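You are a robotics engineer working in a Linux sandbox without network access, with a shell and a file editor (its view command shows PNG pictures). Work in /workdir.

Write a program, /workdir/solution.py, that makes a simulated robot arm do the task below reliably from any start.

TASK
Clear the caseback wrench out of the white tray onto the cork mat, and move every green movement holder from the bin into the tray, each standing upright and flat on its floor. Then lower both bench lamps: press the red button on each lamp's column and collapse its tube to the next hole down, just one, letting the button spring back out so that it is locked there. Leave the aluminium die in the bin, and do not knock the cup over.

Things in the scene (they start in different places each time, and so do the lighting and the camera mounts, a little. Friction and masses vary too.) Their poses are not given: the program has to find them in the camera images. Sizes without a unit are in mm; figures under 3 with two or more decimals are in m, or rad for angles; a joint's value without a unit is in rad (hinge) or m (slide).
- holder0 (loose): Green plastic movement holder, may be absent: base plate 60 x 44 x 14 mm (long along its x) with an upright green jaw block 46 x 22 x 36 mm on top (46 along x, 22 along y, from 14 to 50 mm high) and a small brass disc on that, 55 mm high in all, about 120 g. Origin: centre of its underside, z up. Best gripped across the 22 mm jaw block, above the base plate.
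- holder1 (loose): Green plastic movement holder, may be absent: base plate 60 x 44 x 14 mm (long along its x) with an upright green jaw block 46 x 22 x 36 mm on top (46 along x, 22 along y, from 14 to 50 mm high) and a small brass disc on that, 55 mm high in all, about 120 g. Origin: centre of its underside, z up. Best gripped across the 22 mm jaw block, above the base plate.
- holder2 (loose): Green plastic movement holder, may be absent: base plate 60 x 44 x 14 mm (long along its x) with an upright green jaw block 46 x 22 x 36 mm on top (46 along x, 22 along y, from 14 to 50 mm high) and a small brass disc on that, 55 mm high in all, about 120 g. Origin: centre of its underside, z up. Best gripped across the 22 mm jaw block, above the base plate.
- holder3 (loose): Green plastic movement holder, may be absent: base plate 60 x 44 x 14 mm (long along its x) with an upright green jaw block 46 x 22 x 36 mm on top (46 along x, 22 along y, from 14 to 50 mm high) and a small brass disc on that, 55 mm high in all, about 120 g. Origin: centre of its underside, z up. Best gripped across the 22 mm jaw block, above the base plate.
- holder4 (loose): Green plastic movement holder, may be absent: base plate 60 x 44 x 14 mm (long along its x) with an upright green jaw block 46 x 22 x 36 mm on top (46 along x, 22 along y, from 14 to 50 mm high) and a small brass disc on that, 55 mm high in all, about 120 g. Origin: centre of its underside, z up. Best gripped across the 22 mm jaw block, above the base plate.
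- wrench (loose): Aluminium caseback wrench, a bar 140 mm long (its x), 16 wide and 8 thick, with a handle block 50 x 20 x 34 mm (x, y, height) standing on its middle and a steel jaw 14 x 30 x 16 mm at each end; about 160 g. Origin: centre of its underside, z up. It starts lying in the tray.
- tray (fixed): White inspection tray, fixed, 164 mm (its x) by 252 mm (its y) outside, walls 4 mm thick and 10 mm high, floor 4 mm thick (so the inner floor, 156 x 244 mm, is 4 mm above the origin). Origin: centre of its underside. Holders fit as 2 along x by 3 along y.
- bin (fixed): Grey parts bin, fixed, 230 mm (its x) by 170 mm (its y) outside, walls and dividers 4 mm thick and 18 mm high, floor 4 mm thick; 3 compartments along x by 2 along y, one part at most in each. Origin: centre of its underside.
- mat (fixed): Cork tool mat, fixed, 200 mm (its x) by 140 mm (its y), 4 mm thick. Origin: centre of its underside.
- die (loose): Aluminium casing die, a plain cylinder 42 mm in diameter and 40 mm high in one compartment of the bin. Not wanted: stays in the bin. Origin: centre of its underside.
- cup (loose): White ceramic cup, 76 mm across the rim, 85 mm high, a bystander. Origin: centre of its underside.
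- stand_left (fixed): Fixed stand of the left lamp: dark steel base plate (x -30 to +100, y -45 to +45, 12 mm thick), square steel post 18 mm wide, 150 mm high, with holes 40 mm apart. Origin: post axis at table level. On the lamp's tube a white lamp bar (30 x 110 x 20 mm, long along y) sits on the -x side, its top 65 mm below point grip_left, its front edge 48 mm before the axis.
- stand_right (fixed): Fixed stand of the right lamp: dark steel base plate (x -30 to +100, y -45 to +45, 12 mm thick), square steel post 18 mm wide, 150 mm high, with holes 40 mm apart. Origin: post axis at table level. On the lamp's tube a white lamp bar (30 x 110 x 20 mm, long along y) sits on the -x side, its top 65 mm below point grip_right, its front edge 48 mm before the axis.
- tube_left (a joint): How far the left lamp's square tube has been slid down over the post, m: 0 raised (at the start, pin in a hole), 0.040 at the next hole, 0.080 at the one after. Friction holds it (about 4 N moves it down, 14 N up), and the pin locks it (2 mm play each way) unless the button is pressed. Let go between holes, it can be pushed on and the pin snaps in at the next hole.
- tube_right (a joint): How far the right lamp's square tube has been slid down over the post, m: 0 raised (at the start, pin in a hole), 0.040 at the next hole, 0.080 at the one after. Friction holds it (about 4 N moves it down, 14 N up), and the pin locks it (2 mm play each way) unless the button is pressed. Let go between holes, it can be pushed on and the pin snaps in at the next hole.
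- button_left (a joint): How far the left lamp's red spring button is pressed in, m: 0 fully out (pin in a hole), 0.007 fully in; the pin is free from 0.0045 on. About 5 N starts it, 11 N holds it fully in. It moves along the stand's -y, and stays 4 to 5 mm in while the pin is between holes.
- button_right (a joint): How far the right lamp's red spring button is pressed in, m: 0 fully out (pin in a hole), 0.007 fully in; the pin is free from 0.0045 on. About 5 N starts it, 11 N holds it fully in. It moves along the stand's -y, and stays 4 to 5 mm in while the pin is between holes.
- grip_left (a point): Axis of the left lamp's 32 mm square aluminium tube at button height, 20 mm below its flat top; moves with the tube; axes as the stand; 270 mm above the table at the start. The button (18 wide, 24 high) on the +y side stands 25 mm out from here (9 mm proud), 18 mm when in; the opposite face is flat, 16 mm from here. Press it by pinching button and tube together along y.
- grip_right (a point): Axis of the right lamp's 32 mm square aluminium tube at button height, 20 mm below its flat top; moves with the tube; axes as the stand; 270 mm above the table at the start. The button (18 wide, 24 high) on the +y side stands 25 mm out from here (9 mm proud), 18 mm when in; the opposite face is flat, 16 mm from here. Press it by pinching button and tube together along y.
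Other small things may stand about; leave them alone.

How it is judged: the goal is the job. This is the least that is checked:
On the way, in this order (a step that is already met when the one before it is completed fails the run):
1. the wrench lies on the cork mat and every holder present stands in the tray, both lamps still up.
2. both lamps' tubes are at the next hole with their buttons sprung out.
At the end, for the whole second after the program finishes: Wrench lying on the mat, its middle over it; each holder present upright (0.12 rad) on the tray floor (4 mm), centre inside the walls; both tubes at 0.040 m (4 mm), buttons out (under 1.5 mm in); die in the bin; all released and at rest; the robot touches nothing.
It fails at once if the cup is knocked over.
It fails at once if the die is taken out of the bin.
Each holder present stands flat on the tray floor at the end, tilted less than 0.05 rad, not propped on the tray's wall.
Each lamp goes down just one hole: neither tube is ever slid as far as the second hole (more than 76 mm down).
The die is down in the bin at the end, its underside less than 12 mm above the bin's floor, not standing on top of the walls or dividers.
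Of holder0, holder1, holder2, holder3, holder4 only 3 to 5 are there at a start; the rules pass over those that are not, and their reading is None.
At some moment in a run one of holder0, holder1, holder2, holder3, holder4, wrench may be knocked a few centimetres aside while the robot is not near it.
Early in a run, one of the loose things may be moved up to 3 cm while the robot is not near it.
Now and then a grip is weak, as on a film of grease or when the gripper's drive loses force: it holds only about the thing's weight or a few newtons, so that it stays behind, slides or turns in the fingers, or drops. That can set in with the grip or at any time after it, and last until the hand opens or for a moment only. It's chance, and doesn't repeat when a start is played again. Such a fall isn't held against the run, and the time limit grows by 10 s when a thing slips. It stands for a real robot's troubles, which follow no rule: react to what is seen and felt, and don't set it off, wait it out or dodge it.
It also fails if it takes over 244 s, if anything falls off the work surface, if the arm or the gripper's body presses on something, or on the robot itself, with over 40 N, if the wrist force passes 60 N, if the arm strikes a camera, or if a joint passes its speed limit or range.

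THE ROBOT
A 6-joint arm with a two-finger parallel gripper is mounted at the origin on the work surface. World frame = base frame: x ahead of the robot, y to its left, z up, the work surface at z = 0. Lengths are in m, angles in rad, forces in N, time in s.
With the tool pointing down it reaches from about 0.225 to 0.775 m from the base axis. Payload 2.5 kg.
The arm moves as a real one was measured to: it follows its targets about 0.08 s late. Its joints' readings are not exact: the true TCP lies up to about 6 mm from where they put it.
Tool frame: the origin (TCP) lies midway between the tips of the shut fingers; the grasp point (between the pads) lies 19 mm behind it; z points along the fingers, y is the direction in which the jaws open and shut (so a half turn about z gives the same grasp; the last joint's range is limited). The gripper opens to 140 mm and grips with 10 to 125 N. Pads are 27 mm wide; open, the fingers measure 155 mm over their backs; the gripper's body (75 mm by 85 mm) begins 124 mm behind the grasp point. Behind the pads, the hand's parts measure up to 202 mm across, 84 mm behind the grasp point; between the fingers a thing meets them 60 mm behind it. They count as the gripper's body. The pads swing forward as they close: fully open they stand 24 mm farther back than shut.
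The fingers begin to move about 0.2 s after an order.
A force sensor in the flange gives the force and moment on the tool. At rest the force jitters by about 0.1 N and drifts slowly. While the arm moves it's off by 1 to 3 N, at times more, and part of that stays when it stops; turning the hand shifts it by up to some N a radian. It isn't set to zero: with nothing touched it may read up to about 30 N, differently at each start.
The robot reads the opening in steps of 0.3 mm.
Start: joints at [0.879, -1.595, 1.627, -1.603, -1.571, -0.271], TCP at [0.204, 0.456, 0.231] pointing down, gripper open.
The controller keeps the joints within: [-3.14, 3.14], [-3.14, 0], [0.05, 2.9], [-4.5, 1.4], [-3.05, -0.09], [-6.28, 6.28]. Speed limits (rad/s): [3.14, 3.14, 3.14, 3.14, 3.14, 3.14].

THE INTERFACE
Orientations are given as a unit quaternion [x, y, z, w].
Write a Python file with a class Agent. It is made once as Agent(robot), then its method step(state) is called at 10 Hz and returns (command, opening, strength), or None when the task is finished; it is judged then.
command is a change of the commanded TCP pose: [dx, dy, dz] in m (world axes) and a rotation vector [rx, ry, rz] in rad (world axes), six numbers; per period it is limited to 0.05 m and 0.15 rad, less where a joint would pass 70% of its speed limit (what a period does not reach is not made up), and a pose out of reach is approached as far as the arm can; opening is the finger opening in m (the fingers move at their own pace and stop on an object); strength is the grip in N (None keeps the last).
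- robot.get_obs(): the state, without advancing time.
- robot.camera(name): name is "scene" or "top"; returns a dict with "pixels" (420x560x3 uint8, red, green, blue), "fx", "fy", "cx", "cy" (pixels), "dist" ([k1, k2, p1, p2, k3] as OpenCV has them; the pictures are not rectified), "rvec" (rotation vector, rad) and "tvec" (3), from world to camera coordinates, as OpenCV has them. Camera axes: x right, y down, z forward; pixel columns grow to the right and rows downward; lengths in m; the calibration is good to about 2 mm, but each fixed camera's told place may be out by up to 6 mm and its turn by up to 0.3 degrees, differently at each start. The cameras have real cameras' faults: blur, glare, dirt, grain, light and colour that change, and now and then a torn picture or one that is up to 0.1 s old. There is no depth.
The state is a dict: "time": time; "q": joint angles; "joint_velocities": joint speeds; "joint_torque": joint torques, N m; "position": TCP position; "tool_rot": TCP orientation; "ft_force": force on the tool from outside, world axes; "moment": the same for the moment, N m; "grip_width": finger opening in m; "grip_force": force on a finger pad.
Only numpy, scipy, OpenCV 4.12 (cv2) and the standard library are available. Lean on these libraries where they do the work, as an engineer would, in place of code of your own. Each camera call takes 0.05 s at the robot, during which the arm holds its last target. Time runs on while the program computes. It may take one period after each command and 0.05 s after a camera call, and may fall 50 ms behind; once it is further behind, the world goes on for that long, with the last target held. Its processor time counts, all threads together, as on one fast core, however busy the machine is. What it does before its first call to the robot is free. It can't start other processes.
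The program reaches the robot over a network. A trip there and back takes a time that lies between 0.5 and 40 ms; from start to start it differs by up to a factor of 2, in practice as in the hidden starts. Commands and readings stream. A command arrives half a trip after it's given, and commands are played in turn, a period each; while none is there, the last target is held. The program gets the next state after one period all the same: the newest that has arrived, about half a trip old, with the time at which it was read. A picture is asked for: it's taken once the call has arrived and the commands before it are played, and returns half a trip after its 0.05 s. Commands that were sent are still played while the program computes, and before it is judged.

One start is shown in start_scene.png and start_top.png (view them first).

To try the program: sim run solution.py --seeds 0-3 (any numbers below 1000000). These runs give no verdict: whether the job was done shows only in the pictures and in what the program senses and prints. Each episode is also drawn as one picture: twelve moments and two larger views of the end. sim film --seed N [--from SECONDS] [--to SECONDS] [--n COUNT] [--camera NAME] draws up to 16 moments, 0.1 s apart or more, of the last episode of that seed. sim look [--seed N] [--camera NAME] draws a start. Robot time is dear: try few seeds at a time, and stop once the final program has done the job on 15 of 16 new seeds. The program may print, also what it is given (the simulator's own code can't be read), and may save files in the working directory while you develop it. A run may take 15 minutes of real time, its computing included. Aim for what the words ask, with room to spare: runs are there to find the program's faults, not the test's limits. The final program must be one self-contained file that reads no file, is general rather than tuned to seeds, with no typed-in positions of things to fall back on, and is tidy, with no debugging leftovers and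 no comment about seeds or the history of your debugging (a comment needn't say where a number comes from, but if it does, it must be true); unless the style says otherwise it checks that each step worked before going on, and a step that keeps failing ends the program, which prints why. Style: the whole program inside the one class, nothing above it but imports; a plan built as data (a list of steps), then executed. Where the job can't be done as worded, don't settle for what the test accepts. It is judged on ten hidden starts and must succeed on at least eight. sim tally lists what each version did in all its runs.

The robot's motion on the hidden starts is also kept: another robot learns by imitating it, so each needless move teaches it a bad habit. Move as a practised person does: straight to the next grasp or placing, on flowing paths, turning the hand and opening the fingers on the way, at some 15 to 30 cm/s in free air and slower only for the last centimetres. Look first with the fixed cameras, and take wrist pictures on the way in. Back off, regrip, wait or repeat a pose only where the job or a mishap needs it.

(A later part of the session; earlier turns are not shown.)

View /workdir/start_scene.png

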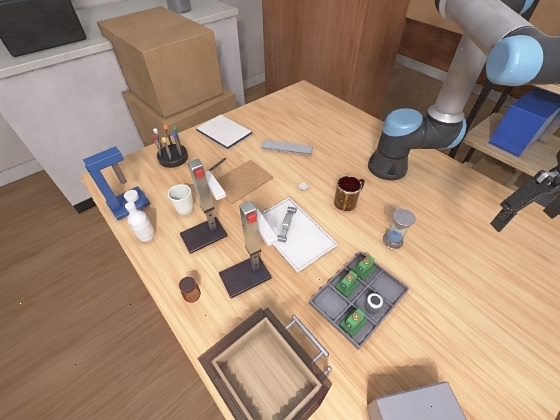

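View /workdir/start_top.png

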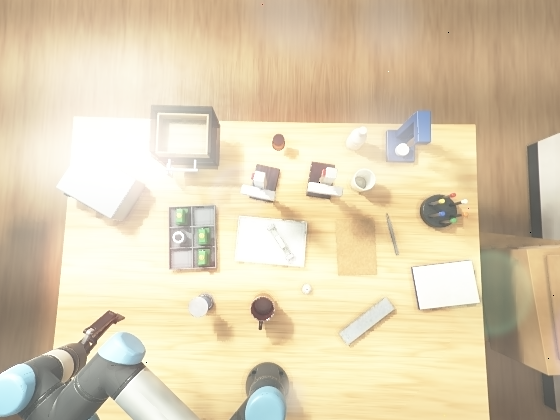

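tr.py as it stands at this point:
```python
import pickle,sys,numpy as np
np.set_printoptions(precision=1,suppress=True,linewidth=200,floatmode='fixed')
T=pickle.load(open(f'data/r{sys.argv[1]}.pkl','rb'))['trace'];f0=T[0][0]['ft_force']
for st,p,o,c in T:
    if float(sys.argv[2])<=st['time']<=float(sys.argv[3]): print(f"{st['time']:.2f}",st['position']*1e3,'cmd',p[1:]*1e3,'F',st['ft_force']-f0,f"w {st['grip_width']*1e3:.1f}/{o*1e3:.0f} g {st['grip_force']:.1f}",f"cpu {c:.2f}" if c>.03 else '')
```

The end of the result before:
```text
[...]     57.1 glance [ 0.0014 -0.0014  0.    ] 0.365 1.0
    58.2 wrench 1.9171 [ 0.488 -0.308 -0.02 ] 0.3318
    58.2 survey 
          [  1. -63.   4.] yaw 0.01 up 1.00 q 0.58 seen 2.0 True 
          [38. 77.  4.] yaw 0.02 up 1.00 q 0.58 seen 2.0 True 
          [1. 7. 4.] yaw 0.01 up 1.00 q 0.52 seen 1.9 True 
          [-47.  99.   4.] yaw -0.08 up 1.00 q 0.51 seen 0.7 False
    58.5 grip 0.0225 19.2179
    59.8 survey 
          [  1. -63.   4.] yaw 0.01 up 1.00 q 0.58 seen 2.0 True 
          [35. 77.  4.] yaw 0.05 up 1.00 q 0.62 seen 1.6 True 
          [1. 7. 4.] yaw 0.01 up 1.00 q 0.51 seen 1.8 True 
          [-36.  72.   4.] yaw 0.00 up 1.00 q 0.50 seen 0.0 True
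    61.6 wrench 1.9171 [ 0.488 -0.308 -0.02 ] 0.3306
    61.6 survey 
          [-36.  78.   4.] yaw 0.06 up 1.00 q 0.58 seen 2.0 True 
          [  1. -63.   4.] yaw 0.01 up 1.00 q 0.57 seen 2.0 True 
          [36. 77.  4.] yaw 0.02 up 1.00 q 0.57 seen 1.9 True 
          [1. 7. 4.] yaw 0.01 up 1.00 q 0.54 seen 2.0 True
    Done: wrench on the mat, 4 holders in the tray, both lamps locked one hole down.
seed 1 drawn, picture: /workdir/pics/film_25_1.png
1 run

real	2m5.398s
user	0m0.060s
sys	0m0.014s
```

```bash
cd /workdir; python3 tr.py 1 0 14.2; python3 tr.py 1 31 44; head -70 data/log1.txt
```

View /workdir/pics/film_25_1.png

```text
0.00 [204.2 456.4 231.2] cmd [452.7 230.0] F [0.0 0.0 0.0] w 140.1/140 g 0.0 cpu 1.70
1.29 [205.0 455.2 230.8] cmd [441.8 226.4] F [-0.2  0.9  1.2] w 140.1/140 g 0.0 
1.39 [208.6 449.5 228.9] cmd [423.7 220.3] F [0.4 1.5 0.6] w 140.1/70 g 0.0 
1.49 [216.5 436.9 224.7] cmd [401.0 212.8] F [-0.5  1.7  0.9] w 140.1/70 g 0.0 
1.59 [228.4 417.9 218.4] cmd [378.2 205.2] F [-1.0  3.0 -1.1] w 140.1/70 g 0.0 
1.69 [242.3 395.5 211.0] cmd [355.5 197.7] F [-0.1  0.5 -0.2] w 117.6/70 g 0.0 
1.79 [256.4 372.7 203.4] cmd [332.7 190.1] F [-1.8  2.3  0.4] w 92.6/70 g 0.0 
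1.89 [270.5 349.9 195.9] cmd [309.9 182.5] F [-0.4  0.4  1.4] w 70.6/70 g 0.0 
1.99 [284.5 327.2 188.3] cmd [287.2 175.0] F [-0.3  1.1  0.3] w 70.1/70 g 0.0 
2.09 [298.6 304.4 180.7] cmd [264.4 167.4] F [ 1.1  0.9 -0.6] w 70.1/70 g 0.0 
2.19 [312.7 281.7 173.2] cmd [241.6 159.9] F [ 1.9  2.7 -1.0] w 70.1/70 g 0.0 
2.29 [326.7 258.9 165.6] cmd [218.9 152.3] F [1.8 1.8 1.0] w 70.1/70 g 0.0 
2.39 [340.8 236.2 158.0] cmd [196.1 144.7] F [1.3 1.4 1.2] w 70.1/70 g 0.0 
2.49 [354.9 213.4 150.4] cmd [173.3 137.2] F [ 0.6  1.9 -0.2] w 70.1/70 g 0.0 
2.59 [369.0 190.7 142.9] cmd [150.6 129.6] F [ 0.2  2.4 -0.2] w 70.1/70 g 0.0 
2.69 [383.0 167.9 135.3] cmd [127.8 122.0] F [0.4 0.4 1.1] w 70.1/70 g 0.0 
2.79 [397.2 145.1 127.8] cmd [105.0 114.5] F [-0.1  1.2  1.4] w 70.1/70 g 0.0 
2.89 [411.2 122.4 120.3] cmd [ 82.3 106.9] F [-0.7  1.7  0.4] w 70.1/70 g 0.0 
2.99 [425.2  99.6 112.7] cmd [59.5 99.4] F [-0.8  0.4 -0.4] w 70.1/70 g 0.0 
3.09 [439.3  76.8 105.1] cmd [36.7 91.8] F [-0.3  1.0 -2.3] w 70.1/70 g 0.0 
3.19 [453.4  54.1  97.6] cmd [14.0 84.1] F [ 0.9  0.3 -1.5] w 70.1/70 g 0.0 
3.29 [467.5  31.3  90.0] cmd [-7.6 73.2] F [ 0.8  1.6 -0.9] w 70.1/70 g 0.0 cpu 0.08
3.44 [482.2   7.5  80.9] cmd [-20.7  57.6] F [-0.5  1.2  2.9] w 70.1/70 g 0.0 
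3.54 [493.3 -10.3  69.3] cmd [-22.9  44.0] F [-1.1 -0.4 -0.9] w 70.1/70 g 0.0 
3.64 [499.2 -20.6  54.3] cmd [-22.9  37.8] F [ 1.7 -0.9 -1.6] w 70.1/70 g 0.0 
3.74 [500.3 -22.8  42.7] cmd [-22.9  32.8] F [ 1.1  0.7 -0.7] w 70.1/70 g 0.0 
3.84 [500.5 -22.9  36.5] cmd [-22.9  27.9] F [-0.1  0.8 -0.1] w 70.1/70 g 0.0 
3.94 [500.6 -22.9  31.6] cmd [-22.9  22.9] F [ 0.2  0.2 -0.5] w 70.1/70 g 0.0 
4.04 [500.6 -22.9  26.6] cmd [-22.9  18.5] F [ 0.1  1.4 -0.1] w 70.1/70 g 0.0 
4.14 [500.6 -22.9  21.8] cmd [-22.9  16.0] F [0.5 1.0 0.5] w 70.1/70 g 0.0 
4.24 [500.6 -22.9  18.0] cmd [-22.9  16.0] F [ 0.4  0.5 -0.3] w 70.1/0 g 0.0 
4.34 [500.5 -22.8  16.1] cmd [-22.9  16.0] F [-0.3  0.7 -0.2] w 70.1/0 g 0.0 
4.44 [500.6 -22.9  16.0] cmd [-22.9  16.0] F [-0.4  0.6 -0.1] w 70.1/0 g 0.0 
4.54 [500.6 -22.9  16.0] cmd [-22.9  16.0] F [-0.5  0.6 -0.5] w 47.5/0 g 0.0 
4.64 [500.9 -23.0  16.1] cmd [-22.9  16.0] F [ 0.8 -0.8  1.5] w 22.8/0 g 0.4 
4.74 [500.9 -23.0  16.2] cmd [-22.9  20.3] F [0.3 0.5 2.7] w 19.2/0 g 20.1 
4.84 [500.4 -22.8  17.2] cmd [-23.0  32.1] F [ 0.5  0.6 -1.6] w 19.2/0 g 19.8 
4.94 [500.2 -22.8  23.4] cmd [-30.9  41.5] F [ 0.9  0.1 -2.4] w 19.2/0 g 19.8 
5.04 [500.5 -25.4  34.1] cmd [-50.5  46.3] F [-0.3  2.1 -1.3] w 19.2/0 g 19.8 
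5.14 [500.6 -36.4  42.4] cmd [-77.0  47.9] F [ 1.4  1.5 -0.5] w 19.2/0 g 19.8 
5.24 [500.4 -57.3  46.5] cmd [-102.4   48.0] F [ 0.6  2.6 -2.6] w 19.5/0 g 13.0 
5.34 [499.9 -83.0  47.8] cmd [-124.7   48.0] F [-1.2 -0.9 -1.5] w 18.6/0 g 25.7 
5.44 [ 499.4 -107.6   47.9] cmd [-145.4   48.0] F [ 0.2  0.0 -1.8] w 18.6/0 g 25.7 
5.54 [ 499.0 -129.7   47.9] cmd [-165.6   48.0] F [ 0.6 -0.7 -0.6] w 18.6/0 g 25.8 
5.64 [ 498.7 -150.3   47.9] cmd [-186.0   48.0] F [-0.1  0.5 -2.4] w 18.6/0 g 25.8 
5.74 [ 498.4 -170.6   47.9] cmd [-207.2   48.0] F [-2.4  0.7 -1.8] w 18.6/0 g 25.8 
5.84 [ 498.1 -191.2   47.9] cmd [-230.6   48.0] F [-2.3  0.1 -1.2] w 18.6/0 g 25.8 
5.94 [ 497.8 -213.0   47.9] cmd [-257.1   48.0] F [-3.4 -0.0 -2.2] w 18.6/0 g 25.8 
6.04 [ 497.4 -237.2   47.9] cmd [-284.0   47.1] F [-2.9 -0.4 -0.8] w 18.6/0 g 25.8 
6.14 [ 497.1 -263.6   47.7] cmd [-305.6   43.8] F [-3.1  1.5 -1.1] w 18.6/0 g 25.8 
6.24 [ 496.7 -289.0   46.2] cmd [-317.5   37.7] F [-4.3  1.0  0.0] w 18.6/0 g 25.8 
6.34 [ 496.2 -308.0   42.0] cmd [-319.9   32.2] F [-5.1 -1.0 -2.2] w 18.6/0 g 25.8 
6.44 [ 495.9 -317.6   36.2] cmd [-320.0   27.4] F [-3.3 -0.1 -1.3] w 18.6/0 g 25.8 
6.54 [ 495.8 -319.8   30.8] cmd [-320.0   22.6] F [-3.7  0.9 -1.5] w 18.6/0 g 25.8 
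6.64 [ 495.9 -320.0   26.0] cmd [-320.0   18.4] F [-2.3  0.7  2.6] w 18.6/0 g 26.2 
6.74 [ 496.5 -320.2   22.0] cmd [-320.0   23.0] F [-10.1   7.2  39.0] w 18.6/0 g 29.8 
6.84 [ 496.7 -320.1   21.9] cmd [-320.0   23.0] F [-4.1  3.3  6.9] w 18.6/0 g 27.0 
6.94 [ 496.3 -320.0   22.8] cmd [-320.0   23.0] F [-3.2  0.6 -1.1] w 18.6/45 g 26.2 
7.04 [ 496.3 -320.0   22.9] cmd [-320.0   23.0] F [-3.1  0.3 -1.4] w 18.6/45 g 26.2 cpu 0.17
7.24 [ 496.3 -320.0   23.0] cmd [-320.0   27.6] F [-3.4 -0.1  0.0] w 41.1/45 g 0.0 
7.34 [ 496.2 -319.9   24.3] cmd [-320.0   40.8] F [-4.2  0.1 -0.2] w 45.3/45 g 0.0 
7.44 [ 496.1 -319.8   31.1] cmd [-319.8   60.7] F [-4.7  0.9 -1.1] w 45.3/46 g 0.0 
7.54 [ 496.1 -319.8   45.8] cmd [-311.7   74.1] F [-4.9  0.2 -1.0] w 45.3/46 g 0.0 
7.64 [ 496.8 -317.6   63.6] cmd [-290.2   81.8] F [-4.6 -1.3  1.1] w 45.3/46 g 0.0 
7.74 [ 498.4 -305.8   75.8] cmd [-262.7   84.0] F [-4.5 -2.8  2.7] w 45.9/46 g 0.0 
7.84 [ 501.4 -283.3   82.1] cmd [-235.1   84.0] F [-4.9  0.9  1.4] w 45.9/46 g 0.0 
7.94 [ 504.9 -256.0   84.0] cmd [-207.5   84.0] F [-2.7 -0.7  2.2] w 45.9/46 g 0.0 
8.04 [ 508.4 -228.3   84.1] cmd [-179.9   84.0] F [-5.3  0.1 -0.8] w 45.9/46 g 0.0 
8.14 [ 511.9 -200.7   84.1] cmd [-152.3   84.0] F [-3.6  0.4  0.9] w 45.9/46 g 0.0 
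8.24 [ 515.5 -173.1   84.0] cmd [-124.7   84.0] F [-4.9  0.5 -0.9] w 45.9/46 g 0.0 
8.34 [ 519.0 -145.4   84.0] cmd [-97.1  84.0] F [-4.4 -1.4 -0.7] w 45.9/46 g 0.0 
8.44 [ 522.6 -117.9   84.0] cmd [-69.5  84.0] F [-4.3  0.1 -0.5] w 45.9/46 g 0.0 
8.54 [526.1 -90.3  84.0] cmd [-41.9  84.0] F [-4.2  0.6 -1.0] w 45.9/46 g 0.0 
8.64 [529.6 -62.7  84.0] cmd [-14.3  84.0] F [-4.9 -0.3 -0.5] w 45.9/46 g 0.0 
8.74 [533.2 -35.1  84.0] cmd [13.3 84.0] F [-3.7 -0.9 -0.8] w 45.9/46 g 0.0 
8.84 [536.7  -7.5  84.0] cmd [41.0 84.0] F [-3.1 -1.6  0.8] w 45.9/46 g 0.0 
8.94 [540.3  20.1  84.0] cmd [68.6 84.0] F [-5.3  0.1 -1.4] w 45.9/46 g 0.0 
9.04 [543.8  47.7  84.0] cmd [96.2 84.0] F [-3.3 -0.7 -1.1] w 45.9/46 g 0.0 
9.14 [547.4  75.3  84.0] cmd [123.8  84.0] F [-4.4  0.5  0.8] w 45.9/46 g 0.0 
9.24 [550.9 102.9  84.1] cmd [151.4  84.0] F [-3.2  0.3  0.7] w 45.9/46 g 0.0 
9.34 [554.5 130.5  84.1] cmd [179.0  84.0] F [-4.8 -1.1  0.2] w 45.9/46 g 0.0 
9.44 [558.0 158.1  84.0] cmd [206.6  83.3] F [-4.5  0.2  1.5] w 45.9/46 g 0.0 
9.54 [561.6 185.7  83.9] cmd [232.0  78.2] F [-4.2  0.8  0.5] w 45.9/46 g 0.0 cpu 0.04
9.70 [565.3 214.4  81.8] cmd [246.0  67.3] F [-3.9 -1.9  1.3] w 45.9/46 g 0.0 
9.80 [568.0 234.8  75.4] cmd [248.2  54.1] F [-4.2  0.1  3.0] w 45.9/46 g 0.0 
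9.90 [569.1 245.9  64.0] cmd [248.2  47.8] F [-4.7  1.3  0.3] w 45.9/46 g 0.0 
10.00 [569.0 248.1  52.9] cmd [248.2  42.9] F [-3.5  1.1 -0.6] w 45.9/46 g 0.0 
10.10 [569.2 248.2  46.6] cmd [248.2  37.9] F [-3.5  0.3  0.2] w 45.9/46 g 0.0 
10.20 [569.3 248.2  41.6] cmd [248.2  32.9] F [-3.5  0.6  0.8] w 45.9/46 g 0.0 
10.30 [569.4 248.2  36.7] cmd [248.2  28.5] F [-3.1 -0.1  0.1] w 45.9/46 g 0.0 
10.40 [569.4 248.2  31.9] cmd [248.2  26.0] F [-3.8  0.2  0.2] w 45.9/46 g 0.0 
10.50 [569.3 248.2  27.9] cmd [248.2  26.0] F [-3.4  0.9  0.3] w 45.9/0 g 0.0 
10.60 [569.2 248.1  26.1] cmd [248.2  26.0] F [-3.6  0.5 -0.5] w 45.9/0 g 0.0 cpu 0.21
10.87 [569.4 248.1  26.1] cmd [248.2  30.4] F [-3.5  0.6  0.3] w 21.1/0 g 23.1 
10.97 [569.1 248.1  27.2] cmd [248.2  43.0] F [-4.0  0.9 -0.9] w 21.1/0 g 23.0 
11.07 [568.9 248.1  33.7] cmd [243.3  55.7] F [-5.1  0.3 -1.8] w 21.1/0 g 23.0 
11.17 [568.9 246.6  45.9] cmd [226.2  62.9] F [-4.1  0.6 -0.7] w 21.1/0 g 23.0 
11.27 [567.4 238.3  57.1] cmd [200.6  65.8] F [-3.3  1.9 -0.6] w 21.1/0 g 23.0 
11.37 [563.6 219.4  63.5] cmd [173.9  66.0] F [-2.8  2.2  1.4] w 21.1/0 g 23.0 
11.47 [558.4 193.9  65.7] cmd [147.2  66.0] F [-2.5  0.2 -2.0] w 21.1/0 g 23.0 
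11.57 [552.8 167.2  66.0] cmd [120.5  66.0] F [-3.8 -0.2 -1.6] w 21.1/0 g 23.0 
11.67 [547.3 140.5  66.0] cmd [93.9 66.0] F [-5.3 -1.3 -1.6] w 21.1/0 g 23.0 
11.77 [541.8 113.8  66.0] cmd [67.2 66.0] F [-3.5  0.5 -0.2] w 21.1/0 g 23.0 
11.87 [536.2  87.1  66.0] cmd [40.5 66.0] F [-4.9  0.5  0.1] w 21.1/0 g 23.0 
11.97 [530.7  60.5  66.0] cmd [13.8 66.0] F [-2.3 -1.6 -0.9] w 21.1/0 g 23.0 
12.07 [525.2  33.8  66.0] cmd [-12.8  66.0] F [-2.7  0.8 -1.8] w 21.1/0 g 23.0 
12.17 [519.7   7.1  66.0] cmd [-39.4  64.3] F [-3.5  1.8 -2.1] w 21.1/0 g 23.0 
12.27 [514.2 -19.5  65.4] cmd [-60.0  58.7] F [-3.1  1.7 -1.4] w 21.1/0 g 23.0 
12.37 [509.2 -44.2  62.7] cmd [-68.8  48.9] F [-3.9 -0.7 -1.1] w 21.1/0 g 23.0 
12.47 [505.5 -61.6  56.0] cmd [-69.3  42.4] F [-3.8 -0.3  0.6] w 21.1/0 g 23.0 
12.57 [503.7 -68.5  47.4] cmd [-69.3  37.5] F [-3.6 -0.2 -0.2] w 21.1/0 g 23.0 
12.67 [503.5 -69.3  41.2] cmd [-69.3  32.7] F [-3.4  0.1  0.5] w 21.1/0 g 23.0 
12.77 [503.6 -69.4  36.3] cmd [-69.3  28.4] F [-4.5 -0.6 -0.1] w 21.1/0 g 23.0 
12.87 [503.6 -69.3  31.6] cmd [-69.3  26.0] F [-3.0  0.2 -1.0] w 21.1/0 g 23.0 
12.97 [503.5 -69.3  27.8] cmd [-69.3  26.0] F [-3.3  0.2 -0.5] w 21.1/0 g 23.0 
13.07 [503.5 -69.3  26.0] cmd [-69.3  26.0] F [-3.4 -0.3 -0.5] w 21.1/47 g 23.0 
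13.17 [503.6 -69.3  25.9] cmd [-69.3  26.0] F [-3.8  0.1  0.2] w 21.1/47 g 23.0 cpu 0.15
13.38 [503.7 -69.3  26.0] cmd [-69.3  30.5] F [-3.5 -0.0  0.8] w 45.0/47 g 0.0 
13.47 [503.5 -69.3  27.3] cmd [-69.3  43.4] F [-3.7 -0.0  0.0] w 47.3/47 g 0.0 
13.57 [503.4 -69.2  34.0] cmd [-69.0  62.3] F [-4.1 -0.8 -1.2] w 47.3/46 g 0.0 
13.68 [503.5 -69.1  48.2] cmd [-59.8  74.9] F [-3.2 -0.7 -1.1] w 47.3/46 g 0.0 
13.78 [504.5 -66.2  65.0] cmd [-38.1  82.1] F [-2.7 -1.7  0.4] w 47.3/46 g 0.0 
13.88 [506.8 -53.8  76.5] cmd [-11.1  84.0] F [-2.6 -1.8  0.5] w 45.9/46 g 0.0 
13.97 [510.8 -31.3  82.4] cmd [16.0 84.0] F [-3.3 -0.7  1.2] w 45.9/46 g 0.0 
14.07 [515.3  -4.6  83.9] cmd [43.1 84.0] F [-3.0 -0.3  0.3] w 45.9/46 g 0.0 
14.18 [519.9  22.6  84.1] cmd [70.2 84.0] F [-2.1 -0.2  2.0] w 45.9/46 g 0.0 
31.02 [465.6  57.1 313.9] cmd [ 25.8 320.0] F [-5.2  0.7 -1.3] w 75.1/75 g 0.0 
31.12 [481.9  40.5 319.0] cmd [  6.4 320.0] F [-3.9 -0.6 -0.5] w 75.1/75 g 0.0 
31.23 [500.6  21.3 320.2] cmd [-13.0 320.0] F [-4.3  1.1  1.0] w 75.1/75 g 0.0 
31.32 [519.6   1.8 320.2] cmd [-32.4 320.0] F [-4.8  1.5 -0.1] w 75.1/75 g 0.0 
31.43 [538.6 -17.6 320.2] cmd [-51.9 320.0] F [-4.9 -0.0  2.1] w 75.1/75 g 0.0 
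31.52 [557.7 -37.1 320.2] cmd [-71.3 320.0] F [-3.9  1.8 -1.0] w 75.1/75 g 0.0 
31.62 [576.8 -56.5 320.2] cmd [-90.7 320.0] F [-3.8  0.1 -2.5] w 75.1/75 g 0.0 
31.73 [595.8 -75.9 320.2] cmd [-110.1  320.0] F [-5.6 -0.2  1.5] w 75.1/75 g 0.0 
31.82 [614.9 -95.4 320.3] cmd [-129.4  319.9] F [-4.8  0.9  1.2] w 75.1/75 g 0.0 
31.93 [ 633.9 -114.8  320.3] cmd [-144.6  319.3] F [-4.4 -0.1 -0.6] w 75.1/75 g 0.0 
32.02 [ 651.5 -132.9  319.8] cmd [-153.5  318.1] F [-5.2 -0.6 -0.7] w 75.1/75 g 0.0 
32.12 [ 664.6 -146.5  318.8] cmd [-154.7  315.0] F [-4.1 -0.6 -0.8] w 75.1/75 g 0.0 
32.23 [ 671.5 -153.6  316.8] cmd [-154.7  316.4] F [-4.3 -1.0  0.1] w 75.1/75 g 0.0 cpu 0.18
32.42 [ 672.7 -154.7  315.3] cmd [-154.7  304.2] F [-4.6  1.3  0.2] w 75.1/75 g 0.0 
32.52 [ 673.1 -154.9  312.8] cmd [-154.7  284.9] F [-4.4  0.2  1.8] w 75.1/75 g 0.0 
32.62 [ 673.2 -155.0  299.4] cmd [-154.7  271.6] F [-4.0  0.5  0.8] w 75.1/75 g 0.0 
32.73 [ 672.8 -154.7  281.9] cmd [-154.7  265.7] F [-4.1 -0.1 -0.1] w 75.1/75 g 0.0 
32.83 [ 672.6 -154.6  270.4] cmd [-154.7  260.7] F [-3.9  0.5 -0.9] w 75.1/75 g 0.0 
32.92 [ 672.7 -154.7  264.4] cmd [-154.7  255.7] F [-4.1  0.7  0.6] w 75.1/75 g 0.0 
33.02 [ 672.8 -154.7  259.5] cmd [-154.7  251.5] F [-4.9  0.7  0.7] w 75.1/75 g 0.0 
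33.12 [ 672.8 -154.7  254.7] cmd [-154.7  249.0] F [-4.9  0.3 -0.3] w 75.1/75 g 0.0 
33.23 [ 672.7 -154.7  250.9] cmd [-154.7  249.0] F [-4.4  0.3  1.0] w 75.1/20 g 0.0 
33.33 [ 672.7 -154.7  249.1] cmd [-154.7  249.0] F [-4.2  0.1  0.7] w 75.1/20 g 0.0 
33.42 [ 672.7 -154.7  249.0] cmd [-154.7  249.0] F [-4.3  0.2  0.3] w 75.1/20 g 0.0 
33.52 [ 672.7 -155.2  249.1] cmd [-156.0  249.0] F [ -9.9 -24.7   1.6] w 53.1/20 g 14.0 
33.62 [ 672.1 -159.7  249.7] cmd [-157.4  249.0] F [ -8.8 -27.9   4.1] w 43.9/20 g 14.5 
33.73 [ 671.9 -161.1  249.8] cmd [-158.6  249.0] F [ -7.7 -24.6   3.8] w 41.4/20 g 14.5 
33.83 [ 671.9 -161.4  249.7] cmd [-159.6  249.0] F [ -7.0 -18.2   3.7] w 41.1/20 g 14.5 
33.92 [ 671.8 -162.0  249.6] cmd [-160.4  249.0] F [ -7.5 -16.4   3.7] w 40.0/20 g 14.4 
34.02 [ 671.7 -162.6  249.6] cmd [-161.2  249.0] F [ -6.6 -15.3   3.3] w 38.9/20 g 14.4 
34.12 [ 671.6 -163.1  249.6] cmd [-161.9  249.0] F [ -6.5 -13.3   3.5] w 37.8/20 g 14.4 
34.23 [ 671.6 -163.6  249.5] cmd [-162.5  249.0] F [ -6.8 -11.4   4.1] w 37.0/20 g 14.4 
34.33 [ 671.5 -164.0  249.5] cmd [-163.0  249.0] F [ -6.8 -10.4   4.1] w 36.4/20 g 14.4 
34.42 [ 671.4 -164.4  249.5] cmd [-163.5  249.0] F [-6.7 -9.2  3.9] w 35.6/20 g 14.4 
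34.52 [ 671.4 -164.7  249.5] cmd [-163.9  249.0] F [-6.7 -8.1  4.1] w 35.0/20 g 14.4 
34.62 [ 671.4 -165.0  249.5] cmd [-164.3  249.0] F [-6.6 -6.9  4.8] w 34.5/20 g 14.4 
34.73 [ 671.3 -165.3  249.5] cmd [-164.6  249.0] F [-6.5 -5.8  4.0] w 33.9/20 g 14.4 
34.83 [ 671.3 -165.3  249.5] cmd [-164.8  249.0] F [-6.1 -4.1  3.7] w 33.9/20 g 14.4 
34.92 [ 671.3 -165.4  249.5] cmd [-165.0  249.0] F [-5.9 -2.7  3.8] w 33.9/20 g 14.3 
35.02 [ 671.3 -165.4  249.4] cmd [-165.1  249.0] F [-5.6 -2.2  4.0] w 33.9/20 g 14.7 
35.12 [ 671.3 -165.5  249.4] cmd [-165.1  249.0] F [-5.6 -1.0  3.9] w 33.9/20 g 14.5 
35.23 [ 671.3 -165.5  249.4] cmd [-165.1  249.0] F [-5.8 -0.8  4.1] w 33.9/20 g 14.5 
35.33 [ 671.3 -165.5  249.4] cmd [-165.1  249.0] F [-5.9 -1.4  3.9] w 33.4/20 g 26.8 
35.42 [ 671.3 -165.5  249.4] cmd [-165.1  246.7] F [-5.8 -1.4  4.0] w 33.4/20 g 26.8 
35.52 [ 671.3 -165.5  248.8] cmd [-165.1  243.0] F [-6.0 -1.1  5.3] w 33.4/20 g 26.9 
35.62 [ 671.3 -165.5  246.2] cmd [-165.1  238.3] F [-6.4 -1.4  5.4] w 33.4/20 g 26.9 
35.73 [ 671.3 -165.5  242.4] cmd [-165.1  233.7] F [-7.1 -1.5  6.1] w 33.4/20 g 27.0 
35.83 [ 671.3 -165.5  237.8] cmd [-165.1  229.0] F [-6.0 -0.1  5.2] w 33.4/20 g 27.0 
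35.92 [ 671.3 -165.5  233.1] cmd [-165.1  224.3] F [-6.5 -1.1  6.8] w 33.4/20 g 26.9 
36.02 [ 671.4 -165.5  228.4] cmd [-165.1  219.7] F [-6.4 -2.0  5.5] w 33.4/20 g 27.0 
36.12 [ 671.4 -165.5  223.8] cmd [-165.1  215.0] F [-5.9 -2.6  5.4] w 33.4/20 g 27.0 
36.23 [ 671.4 -165.5  219.1] cmd [-165.1  211.3] F [-6.0 -1.6  5.1] w 33.4/20 g 27.0 
36.33 [ 671.4 -165.5  214.7] cmd [-165.1  209.0] F [-5.4 -2.8  4.8] w 33.4/20 g 27.0 
36.42 [ 671.4 -165.5  211.4] cmd [-165.1  209.0] F [-4.5 -2.8  5.0] w 33.4/20 g 26.9 
36.52 [ 671.5 -165.5  209.6] cmd [-165.1  209.0] F [-4.3 -2.6  3.0] w 33.4/20 g 26.9 
36.62 [ 671.5 -165.5  209.5] cmd [-165.1  209.0] F [-4.6 -2.4  3.0] w 33.4/44 g 26.9 
36.73 [ 671.5 -165.5  209.5] cmd [-165.1  209.0] F [-4.3 -2.2  3.1] w 33.4/44 g 26.9 
36.83 [ 671.5 -165.5  209.5] cmd [-165.1  209.0] F [-4.5 -2.5  3.1] w 33.4/44 g 26.9 
36.92 [ 671.5 -164.2  208.8] cmd [-165.1  209.0] F [-3.2  4.6 -1.3] w 43.9/44 g 2.6 
37.02 [ 671.5 -164.2  208.7] cmd [-165.1  209.0] F [-3.3  4.7 -0.9] w 43.9/44 g 2.6 
37.12 [ 671.5 -164.2  208.8] cmd [-165.1  209.0] F [-3.6  4.7 -1.2] w 43.9/44 g 2.6 
37.23 [ 671.5 -164.2  208.7] cmd [-165.1  209.0] F [-3.5  4.6 -1.1] w 43.9/44 g 2.6 
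37.33 [ 671.5 -164.2  208.7] cmd [-165.1  209.0] F [-3.4  4.5 -1.1] w 43.9/44 g 2.6 
37.42 [ 671.5 -164.2  208.8] cmd [-165.1  209.0] F [-3.4  4.9 -1.3] w 43.9/70 g 2.6 
37.52 [ 671.5 -164.2  208.7] cmd [-165.1  209.0] F [-3.5  4.8 -1.3] w 43.9/70 g 2.6 
37.62 [ 671.5 -164.2  208.8] cmd [-165.1  209.0] F [-3.2  4.5 -1.2] w 43.9/70 g 2.6 
37.73 [ 671.4 -165.0  209.0] cmd [-165.1  209.0] F [-4.5  0.2  0.3] w 66.4/70 g 0.0 
37.83 [ 671.4 -165.1  209.0] cmd [-165.1  209.0] F [-4.4  0.2  0.4] w 70.1/70 g 0.0 
37.92 [ 671.4 -165.1  209.0] cmd [-165.1  209.0] F [-4.6  0.4  0.2] w 70.1/70 g 0.0 
38.02 [ 671.4 -165.1  209.0] cmd [-165.1  213.5] F [-4.5  0.1  0.2] w 70.1/70 g 0.0 
38.12 [ 671.3 -165.0  210.3] cmd [-165.1  226.4] F [-4.5  0.6 -0.1] w 70.1/70 g 0.0 
38.23 [ 671.2 -165.0  216.9] cmd [-165.1  248.2] F [-2.9  0.5 -2.0] w 70.1/75 g 0.0 
38.33 [ 671.3 -165.0  232.0] cmd [-165.1  275.4] F [-4.8 -0.7 -0.2] w 70.1/75 g 0.0 
38.42 [ 671.5 -165.1  255.1] cmd [-164.9  296.8] F [-4.3  2.1 -0.8] w 70.1/75 g 0.0 
38.52 [ 671.8 -165.1  280.5] cmd [-156.8  310.1] F [-3.4  0.6  0.6] w 75.1/75 g 0.0 
38.62 [ 671.8 -162.6  299.9] cmd [-136.1  317.6] F [-3.0 -0.6  0.2] w 75.1/75 g 0.0 
38.73 [ 672.3 -151.3  311.6] cmd [-108.8  319.9] F [-5.0 -1.6  1.1] w 75.1/75 g 0.0 
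38.83 [ 673.4 -129.3  317.9] cmd [-81.3 320.0] F [-2.8 -1.2  0.9] w 75.1/75 g 0.0 
38.92 [ 674.7 -102.2  319.8] cmd [-53.8 320.0] F [-4.9  1.0 -1.0] w 75.1/75 g 0.0 
39.02 [676.0 -74.6 320.1] cmd [-26.3 320.0] F [-5.6  2.0  0.1] w 75.1/75 g 0.0 
39.12 [677.3 -47.0 320.1] cmd [  1.2 320.0] F [-4.1  0.2 -0.4] w 75.1/75 g 0.0 
39.23 [678.6 -19.5 320.0] cmd [ 28.7 319.4] F [-4.6  1.9  0.8] w 75.1/75 g 0.0 
39.33 [679.9   8.0 319.9] cmd [ 54.2 314.8] F [-5.6  2.9 -0.4] w 75.1/75 g 0.0 
39.42 [681.3  34.9 318.2] cmd [ 69.3 304.4] F [-4.8  1.2 -0.5] w 75.1/75 g 0.0 
39.52 [682.4  57.4 312.1] cmd [ 72.1 287.7] F [-4.3  0.9  0.4] w 75.1/75 g 0.0 
39.62 [683.0  69.5 300.2] cmd [ 72.1 272.6] F [-3.5  0.8  1.4] w 75.1/75 g 0.0 
39.73 [683.0  72.2 284.1] cmd [ 72.1 265.6] F [-3.4  0.8  0.1] w 75.1/75 g 0.0 
39.83 [682.7  72.2 271.2] cmd [ 72.1 260.7] F [-5.0  0.3 -0.7] w 75.1/75 g 0.0 
39.92 [682.8  72.1 264.4] cmd [ 72.1 255.8] F [-3.2 -0.5  0.5] w 75.1/75 g 0.0 
40.02 [682.8  72.1 259.5] cmd [ 72.1 251.5] F [-3.5 -0.4 -0.2] w 75.1/75 g 0.0 
40.12 [682.8  72.1 254.7] cmd [ 72.1 249.0] F [-4.7  0.8  0.2] w 75.1/75 g 0.0 
40.23 [682.8  72.1 250.9] cmd [ 72.1 249.0] F [-4.4  1.3 -0.1] w 75.1/20 g 0.0 
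40.33 [682.8  72.1 249.1] cmd [ 72.1 249.0] F [-4.3  0.5 -0.7] w 75.1/20 g 0.0 
40.42 [682.8  72.1 249.0] cmd [ 72.1 249.0] F [-4.3  0.5  0.1] w 75.1/20 g 0.0 
40.52 [682.9  72.1 249.0] cmd [ 72.1 249.0] F [-4.2  0.5 -0.2] w 52.5/20 g 0.0 
40.62 [682.8  68.6 249.3] cmd [ 71.0 249.0] F [ -6.9 -21.4   2.8] w 41.1/20 g 15.7 
40.73 [682.8  68.4 249.3] cmd [ 70.0 249.0] F [ -7.2 -18.9   3.1] w 40.9/20 g 14.5 
40.83 [682.8  67.7 249.4] cmd [ 69.1 249.0] F [ -6.6 -16.2   3.9] w 39.8/20 g 14.5 
40.92 [682.8  67.1 249.4] cmd [ 68.3 249.0] F [ -6.4 -14.4   4.3] w 38.6/20 g 14.5 
41.02 [682.7  66.5 249.4] cmd [ 67.6 249.0] F [ -6.2 -12.7   4.0] w 37.5/20 g 14.5 
41.12 [682.7  66.0 249.4] cmd [ 67.0 249.0] F [ -5.6 -11.2   4.0] w 36.7/20 g 14.5 
41.23 [682.7  65.6 249.4] cmd [ 66.4 249.0] F [ -5.9 -10.1   4.1] w 35.9/20 g 14.5 
41.33 [682.7  65.2 249.4] cmd [ 65.9 249.0] F [-6.0 -8.3  4.3] w 35.3/20 g 14.5 
41.42 [682.7  64.8 249.4] cmd [ 65.5 249.0] F [-6.2 -7.5  4.6] w 34.5/20 g 14.5 
41.52 [682.7  64.5 249.4] cmd [ 65.1 249.0] F [-6.2 -6.1  4.3] w 33.9/20 g 14.5 
41.62 [682.7  64.4 249.4] cmd [ 64.8 249.0] F [-5.8 -3.9  4.1] w 33.9/20 g 14.5 
41.73 [682.7  64.4 249.4] cmd [ 64.6 249.0] F [-5.5 -2.3  4.2] w 33.9/20 g 14.7 
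41.83 [682.7  64.3 249.4] cmd [ 64.5 249.0] F [-5.4 -1.5  4.1] w 33.9/20 g 14.5 
41.92 [682.7  64.3 249.4] cmd [ 64.4 249.0] F [-5.1 -0.8  4.1] w 33.9/20 g 14.7 
42.02 [682.7  64.3 249.4] cmd [ 64.4 249.0] F [-4.9  0.1  3.8] w 33.9/20 g 14.6 
42.12 [682.7  64.3 249.4] cmd [ 64.4 249.0] F [-5.0  0.3  4.1] w 33.9/20 g 14.5 
42.23 [682.7  64.3 249.4] cmd [ 64.4 249.0] F [-4.9  0.2  3.9] w 33.9/20 g 14.6 
42.33 [682.7  64.2 249.4] cmd [ 64.4 249.0] F [-5.1 -0.3  3.6] w 33.4/20 g 27.0 
42.42 [682.7  64.2 249.4] cmd [ 64.4 246.7] F [-4.9 -0.3  3.7] w 33.4/20 g 27.0 
42.52 [682.7  64.2 248.7] cmd [ 64.4 243.0] F [-5.1 -0.1  4.7] w 33.4/20 g 27.1 
42.62 [682.7  64.2 246.2] cmd [ 64.4 238.3] F [-5.7 -0.5  5.4] w 33.4/20 g 27.1 
42.73 [682.7  64.2 242.3] cmd [ 64.4 233.7] F [-5.7 -1.2  6.1] w 33.4/20 g 27.1 
42.83 [682.7  64.2 237.7] cmd [ 64.4 229.0] F [-5.5 -1.1  5.1] w 33.4/20 g 27.1 
42.92 [682.7  64.2 233.1] cmd [ 64.4 224.3] F [-5.0 -0.9  5.4] w 33.4/20 g 27.1 
43.02 [682.7  64.2 228.4] cmd [ 64.4 219.7] F [-5.6 -1.4  5.8] w 33.4/20 g 27.1 
43.12 [682.8  64.2 223.7] cmd [ 64.4 215.0] F [-6.2 -0.6  5.9] w 33.4/20 g 27.1 
43.23 [682.8  64.2 219.1] cmd [ 64.4 211.3] F [-6.4 -0.3  5.0] w 33.4/20 g 27.1 
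43.33 [682.8  64.2 214.7] cmd [ 64.4 209.0] F [-4.3 -1.1  4.5] w 33.4/20 g 27.1 
43.42 [682.8  64.2 211.3] cmd [ 64.4 209.0] F [-3.7 -0.9  4.9] w 33.4/20 g 27.1 
43.52 [682.8  64.2 209.6] cmd [ 64.4 209.0] F [-2.8 -0.9  3.8] w 33.4/20 g 27.0 
43.62 [682.8  64.2 209.4] cmd [ 64.4 209.0] F [-2.9 -0.9  3.7] w 33.4/44 g 27.0 
43.73 [682.8  64.2 209.4] cmd [ 64.4 209.0] F [-2.9 -1.2  3.4] w 33.4/44 g 27.0 
43.83 [682.8  64.2 209.4] cmd [ 64.4 209.0] F [-2.8 -1.2  3.6] w 33.4/44 g 27.0 
43.92 [682.7  65.3 208.8] cmd [ 64.4 209.0] F [-2.2  4.7 -1.4] w 43.9/44 g 2.7 
seed 1: ran (63.09 s, 1.88 s of it while the program computed)
  peaks (forces smoothed over 0.04 s; joint_speed as a share of its limit): {'wrist_N': 37.05, 'joint_speed': 0.29}
  printed:
    0.0 STEP clear_wrench
    3.3 glance 0.3804
    4.7 grip 0.0192 20.1435
    6.7 touched [-6.758   6.8843 40.184 ] 0.0024
    7.0 survey 
          [-38. 341.   4.] yaw -0.06 up 1.00 q 0.65 seen 2.0 False 
          [109. 312.   4.] yaw -0.14 up 1.00 q 0.63 seen 2.0 False 
          [ 34. 324.   4.] yaw -0.14 up 1.00 q 0.63 seen 1.9 False 
          [ 99. 237.   4.] yaw -0.21 up 1.00 q 0.58 seen 2.0 False
    7.0 STEP fill_tray
    9.5 glance [-0.0008 -0.0015  0.    ] 0.5812 1.0
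    10.6 wrench 1.782 [ 0.488  -0.308  -0.0771] 0.2771
    10.6 survey 
          [-36. 339.   4.] yaw -0.07 up 1.00 q 0.67 seen 1.0 False 
          [109. 312.   4.] yaw -0.13 up 1.00 q 0.66 seen 1.0 False 
          [ 98. 236.   4.] yaw -0.14 up 1.00 q 0.59 seen 0.6 False 
          [ 35. 321.   4.] yaw -0.20 up 1.00 q 0.64 seen 0.7 False
    10.9 grip 0.0211 23.1424
    13.2 survey 
          [-37. 341.   4.] yaw -0.04 up 1.00 q 0.64 seen 2.0 False 
          [ 35. 323.   4.] yaw -0.11 up 1.00 q 0.65 seen 1.9 False 
          [110. 312.   4.] yaw -0.15 up 1.00 q 0.62 seen 2.0 False 
          [  2. -66.   4.] yaw 0.07 up 1.00 q 0.45 seen 0.6 True
    13.2 STEP fill_tray
    15.1 glance [-0.0019 -0.0005  0.    ] 0.6513 1.0
    16.1 wrench 1.807 [ 0.488 -0.308 -0.02 ] 0.3084
    16.1 survey 
          [  1. -64.   4.] yaw 0.04 up 1.00 q 0.56 seen 2.0 True 
          [109. 312.   4.] yaw -0.14 up 1.00 q 0.66 seen 0.6 False 
          [-40. 341.   4.] yaw -0.09 up 1.00 q 0.40 seen 0.6 False 
          [ 35. 323.   4.] yaw -0.11 up 1.00 q 0.65 seen 1.9 False
    16.4 grip 0.0211 25.4497
    18.9 survey 
          [-37. 341.   4.] yaw -0.07 up 1.00 q 0.63 seen 2.0 False 
          [ 34. 323.   4.] yaw -0.13 up 1.00 q 0.63 seen 1.9 False 
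          [ -1. -63.   4.] yaw -0.04 up 1.00 q 0.55 seen 1.0 True 
          [0. 0. 4.] yaw 0.00 up 1.00 q 0.50 seen 0.0 True
    18.9 STEP fill_tray
    20.5 glance [-0.0001 -0.0007  0.    ] 0.6596 1.0
    21.6 wrench 1.8094 [ 0.488 -0.308 -0.02 ] 0.307
    21.6 survey 
          [  0. -64.   4.] yaw 0.01 up 1.00 q 0.56 seen 2.0 True 
          [0. 7. 4.] yaw 0.04 up 1.00 q 0.56 seen 2.0 True 
          [ 33. 322.   4.] yaw -0.13 up 1.00 q 0.68 seen 0.7 False 
          [-37. 341.   4.] yaw -0.07 up 1.00 q 0.63 seen 2.0 False
    21.8 grip 0.0211 25.2702
    24.0 survey 
          [-39. 341.   4.] yaw -0.08 up 1.00 q 0.62 seen 2.0 False 
          [  1. -63.   4.] yaw 0.01 up 1.00 q 0.57 seen 1.8 True 
          [-1.  9.  4.] yaw 0.01 up 1.00 q 0.62 seen 1.1 True 
          [36. 72.  4.] yaw 0.00 up 1.00 q 0.50 seen 0.0 True
    24.0 STEP fill_tray
    25.7 glance [ 0.0012 -0.0011  0.    ] 0.6344 0.9897
    26.8 wrench 1.8094 [ 0.488 -0.308 -0.02 ] 0.3087
    26.8 survey 
          [  1. -64.   4.] yaw 0.05 up 1.00 q 0.57 seen 2.0 True 
          [38. 77.  4.] yaw 0.03 up 1.00 q 0.57 seen 2.0 True 
          [1. 7. 4.] yaw 0.04 up 1.00 q 0.56 seen 2.0 True 
          [-39. 341.   4.] yaw -0.10 up 1.00 q 0.65 seen 0.8 False
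    27.1 grip 0.0211 23.3149
    29.4 survey 
          [  1. -63.   4.] yaw 0.02 up 1.00 q 0.57 seen 2.0 True 
          [34. 78.  4.] yaw 0.03 up 1.00 q 0.63 seen 1.6 True 
          [0. 7. 4.] yaw 0.02 up 1.00 q 0.51 seen 1.8 True 
          [-36.  72.   4.] yaw 0.00 up 1.00 q 0.50 seen 0.0 True
    29.4 STEP inspect
    32.2 wrench 1.0018 [ 0.488  -0.306  -0.0486] 0.2122
```

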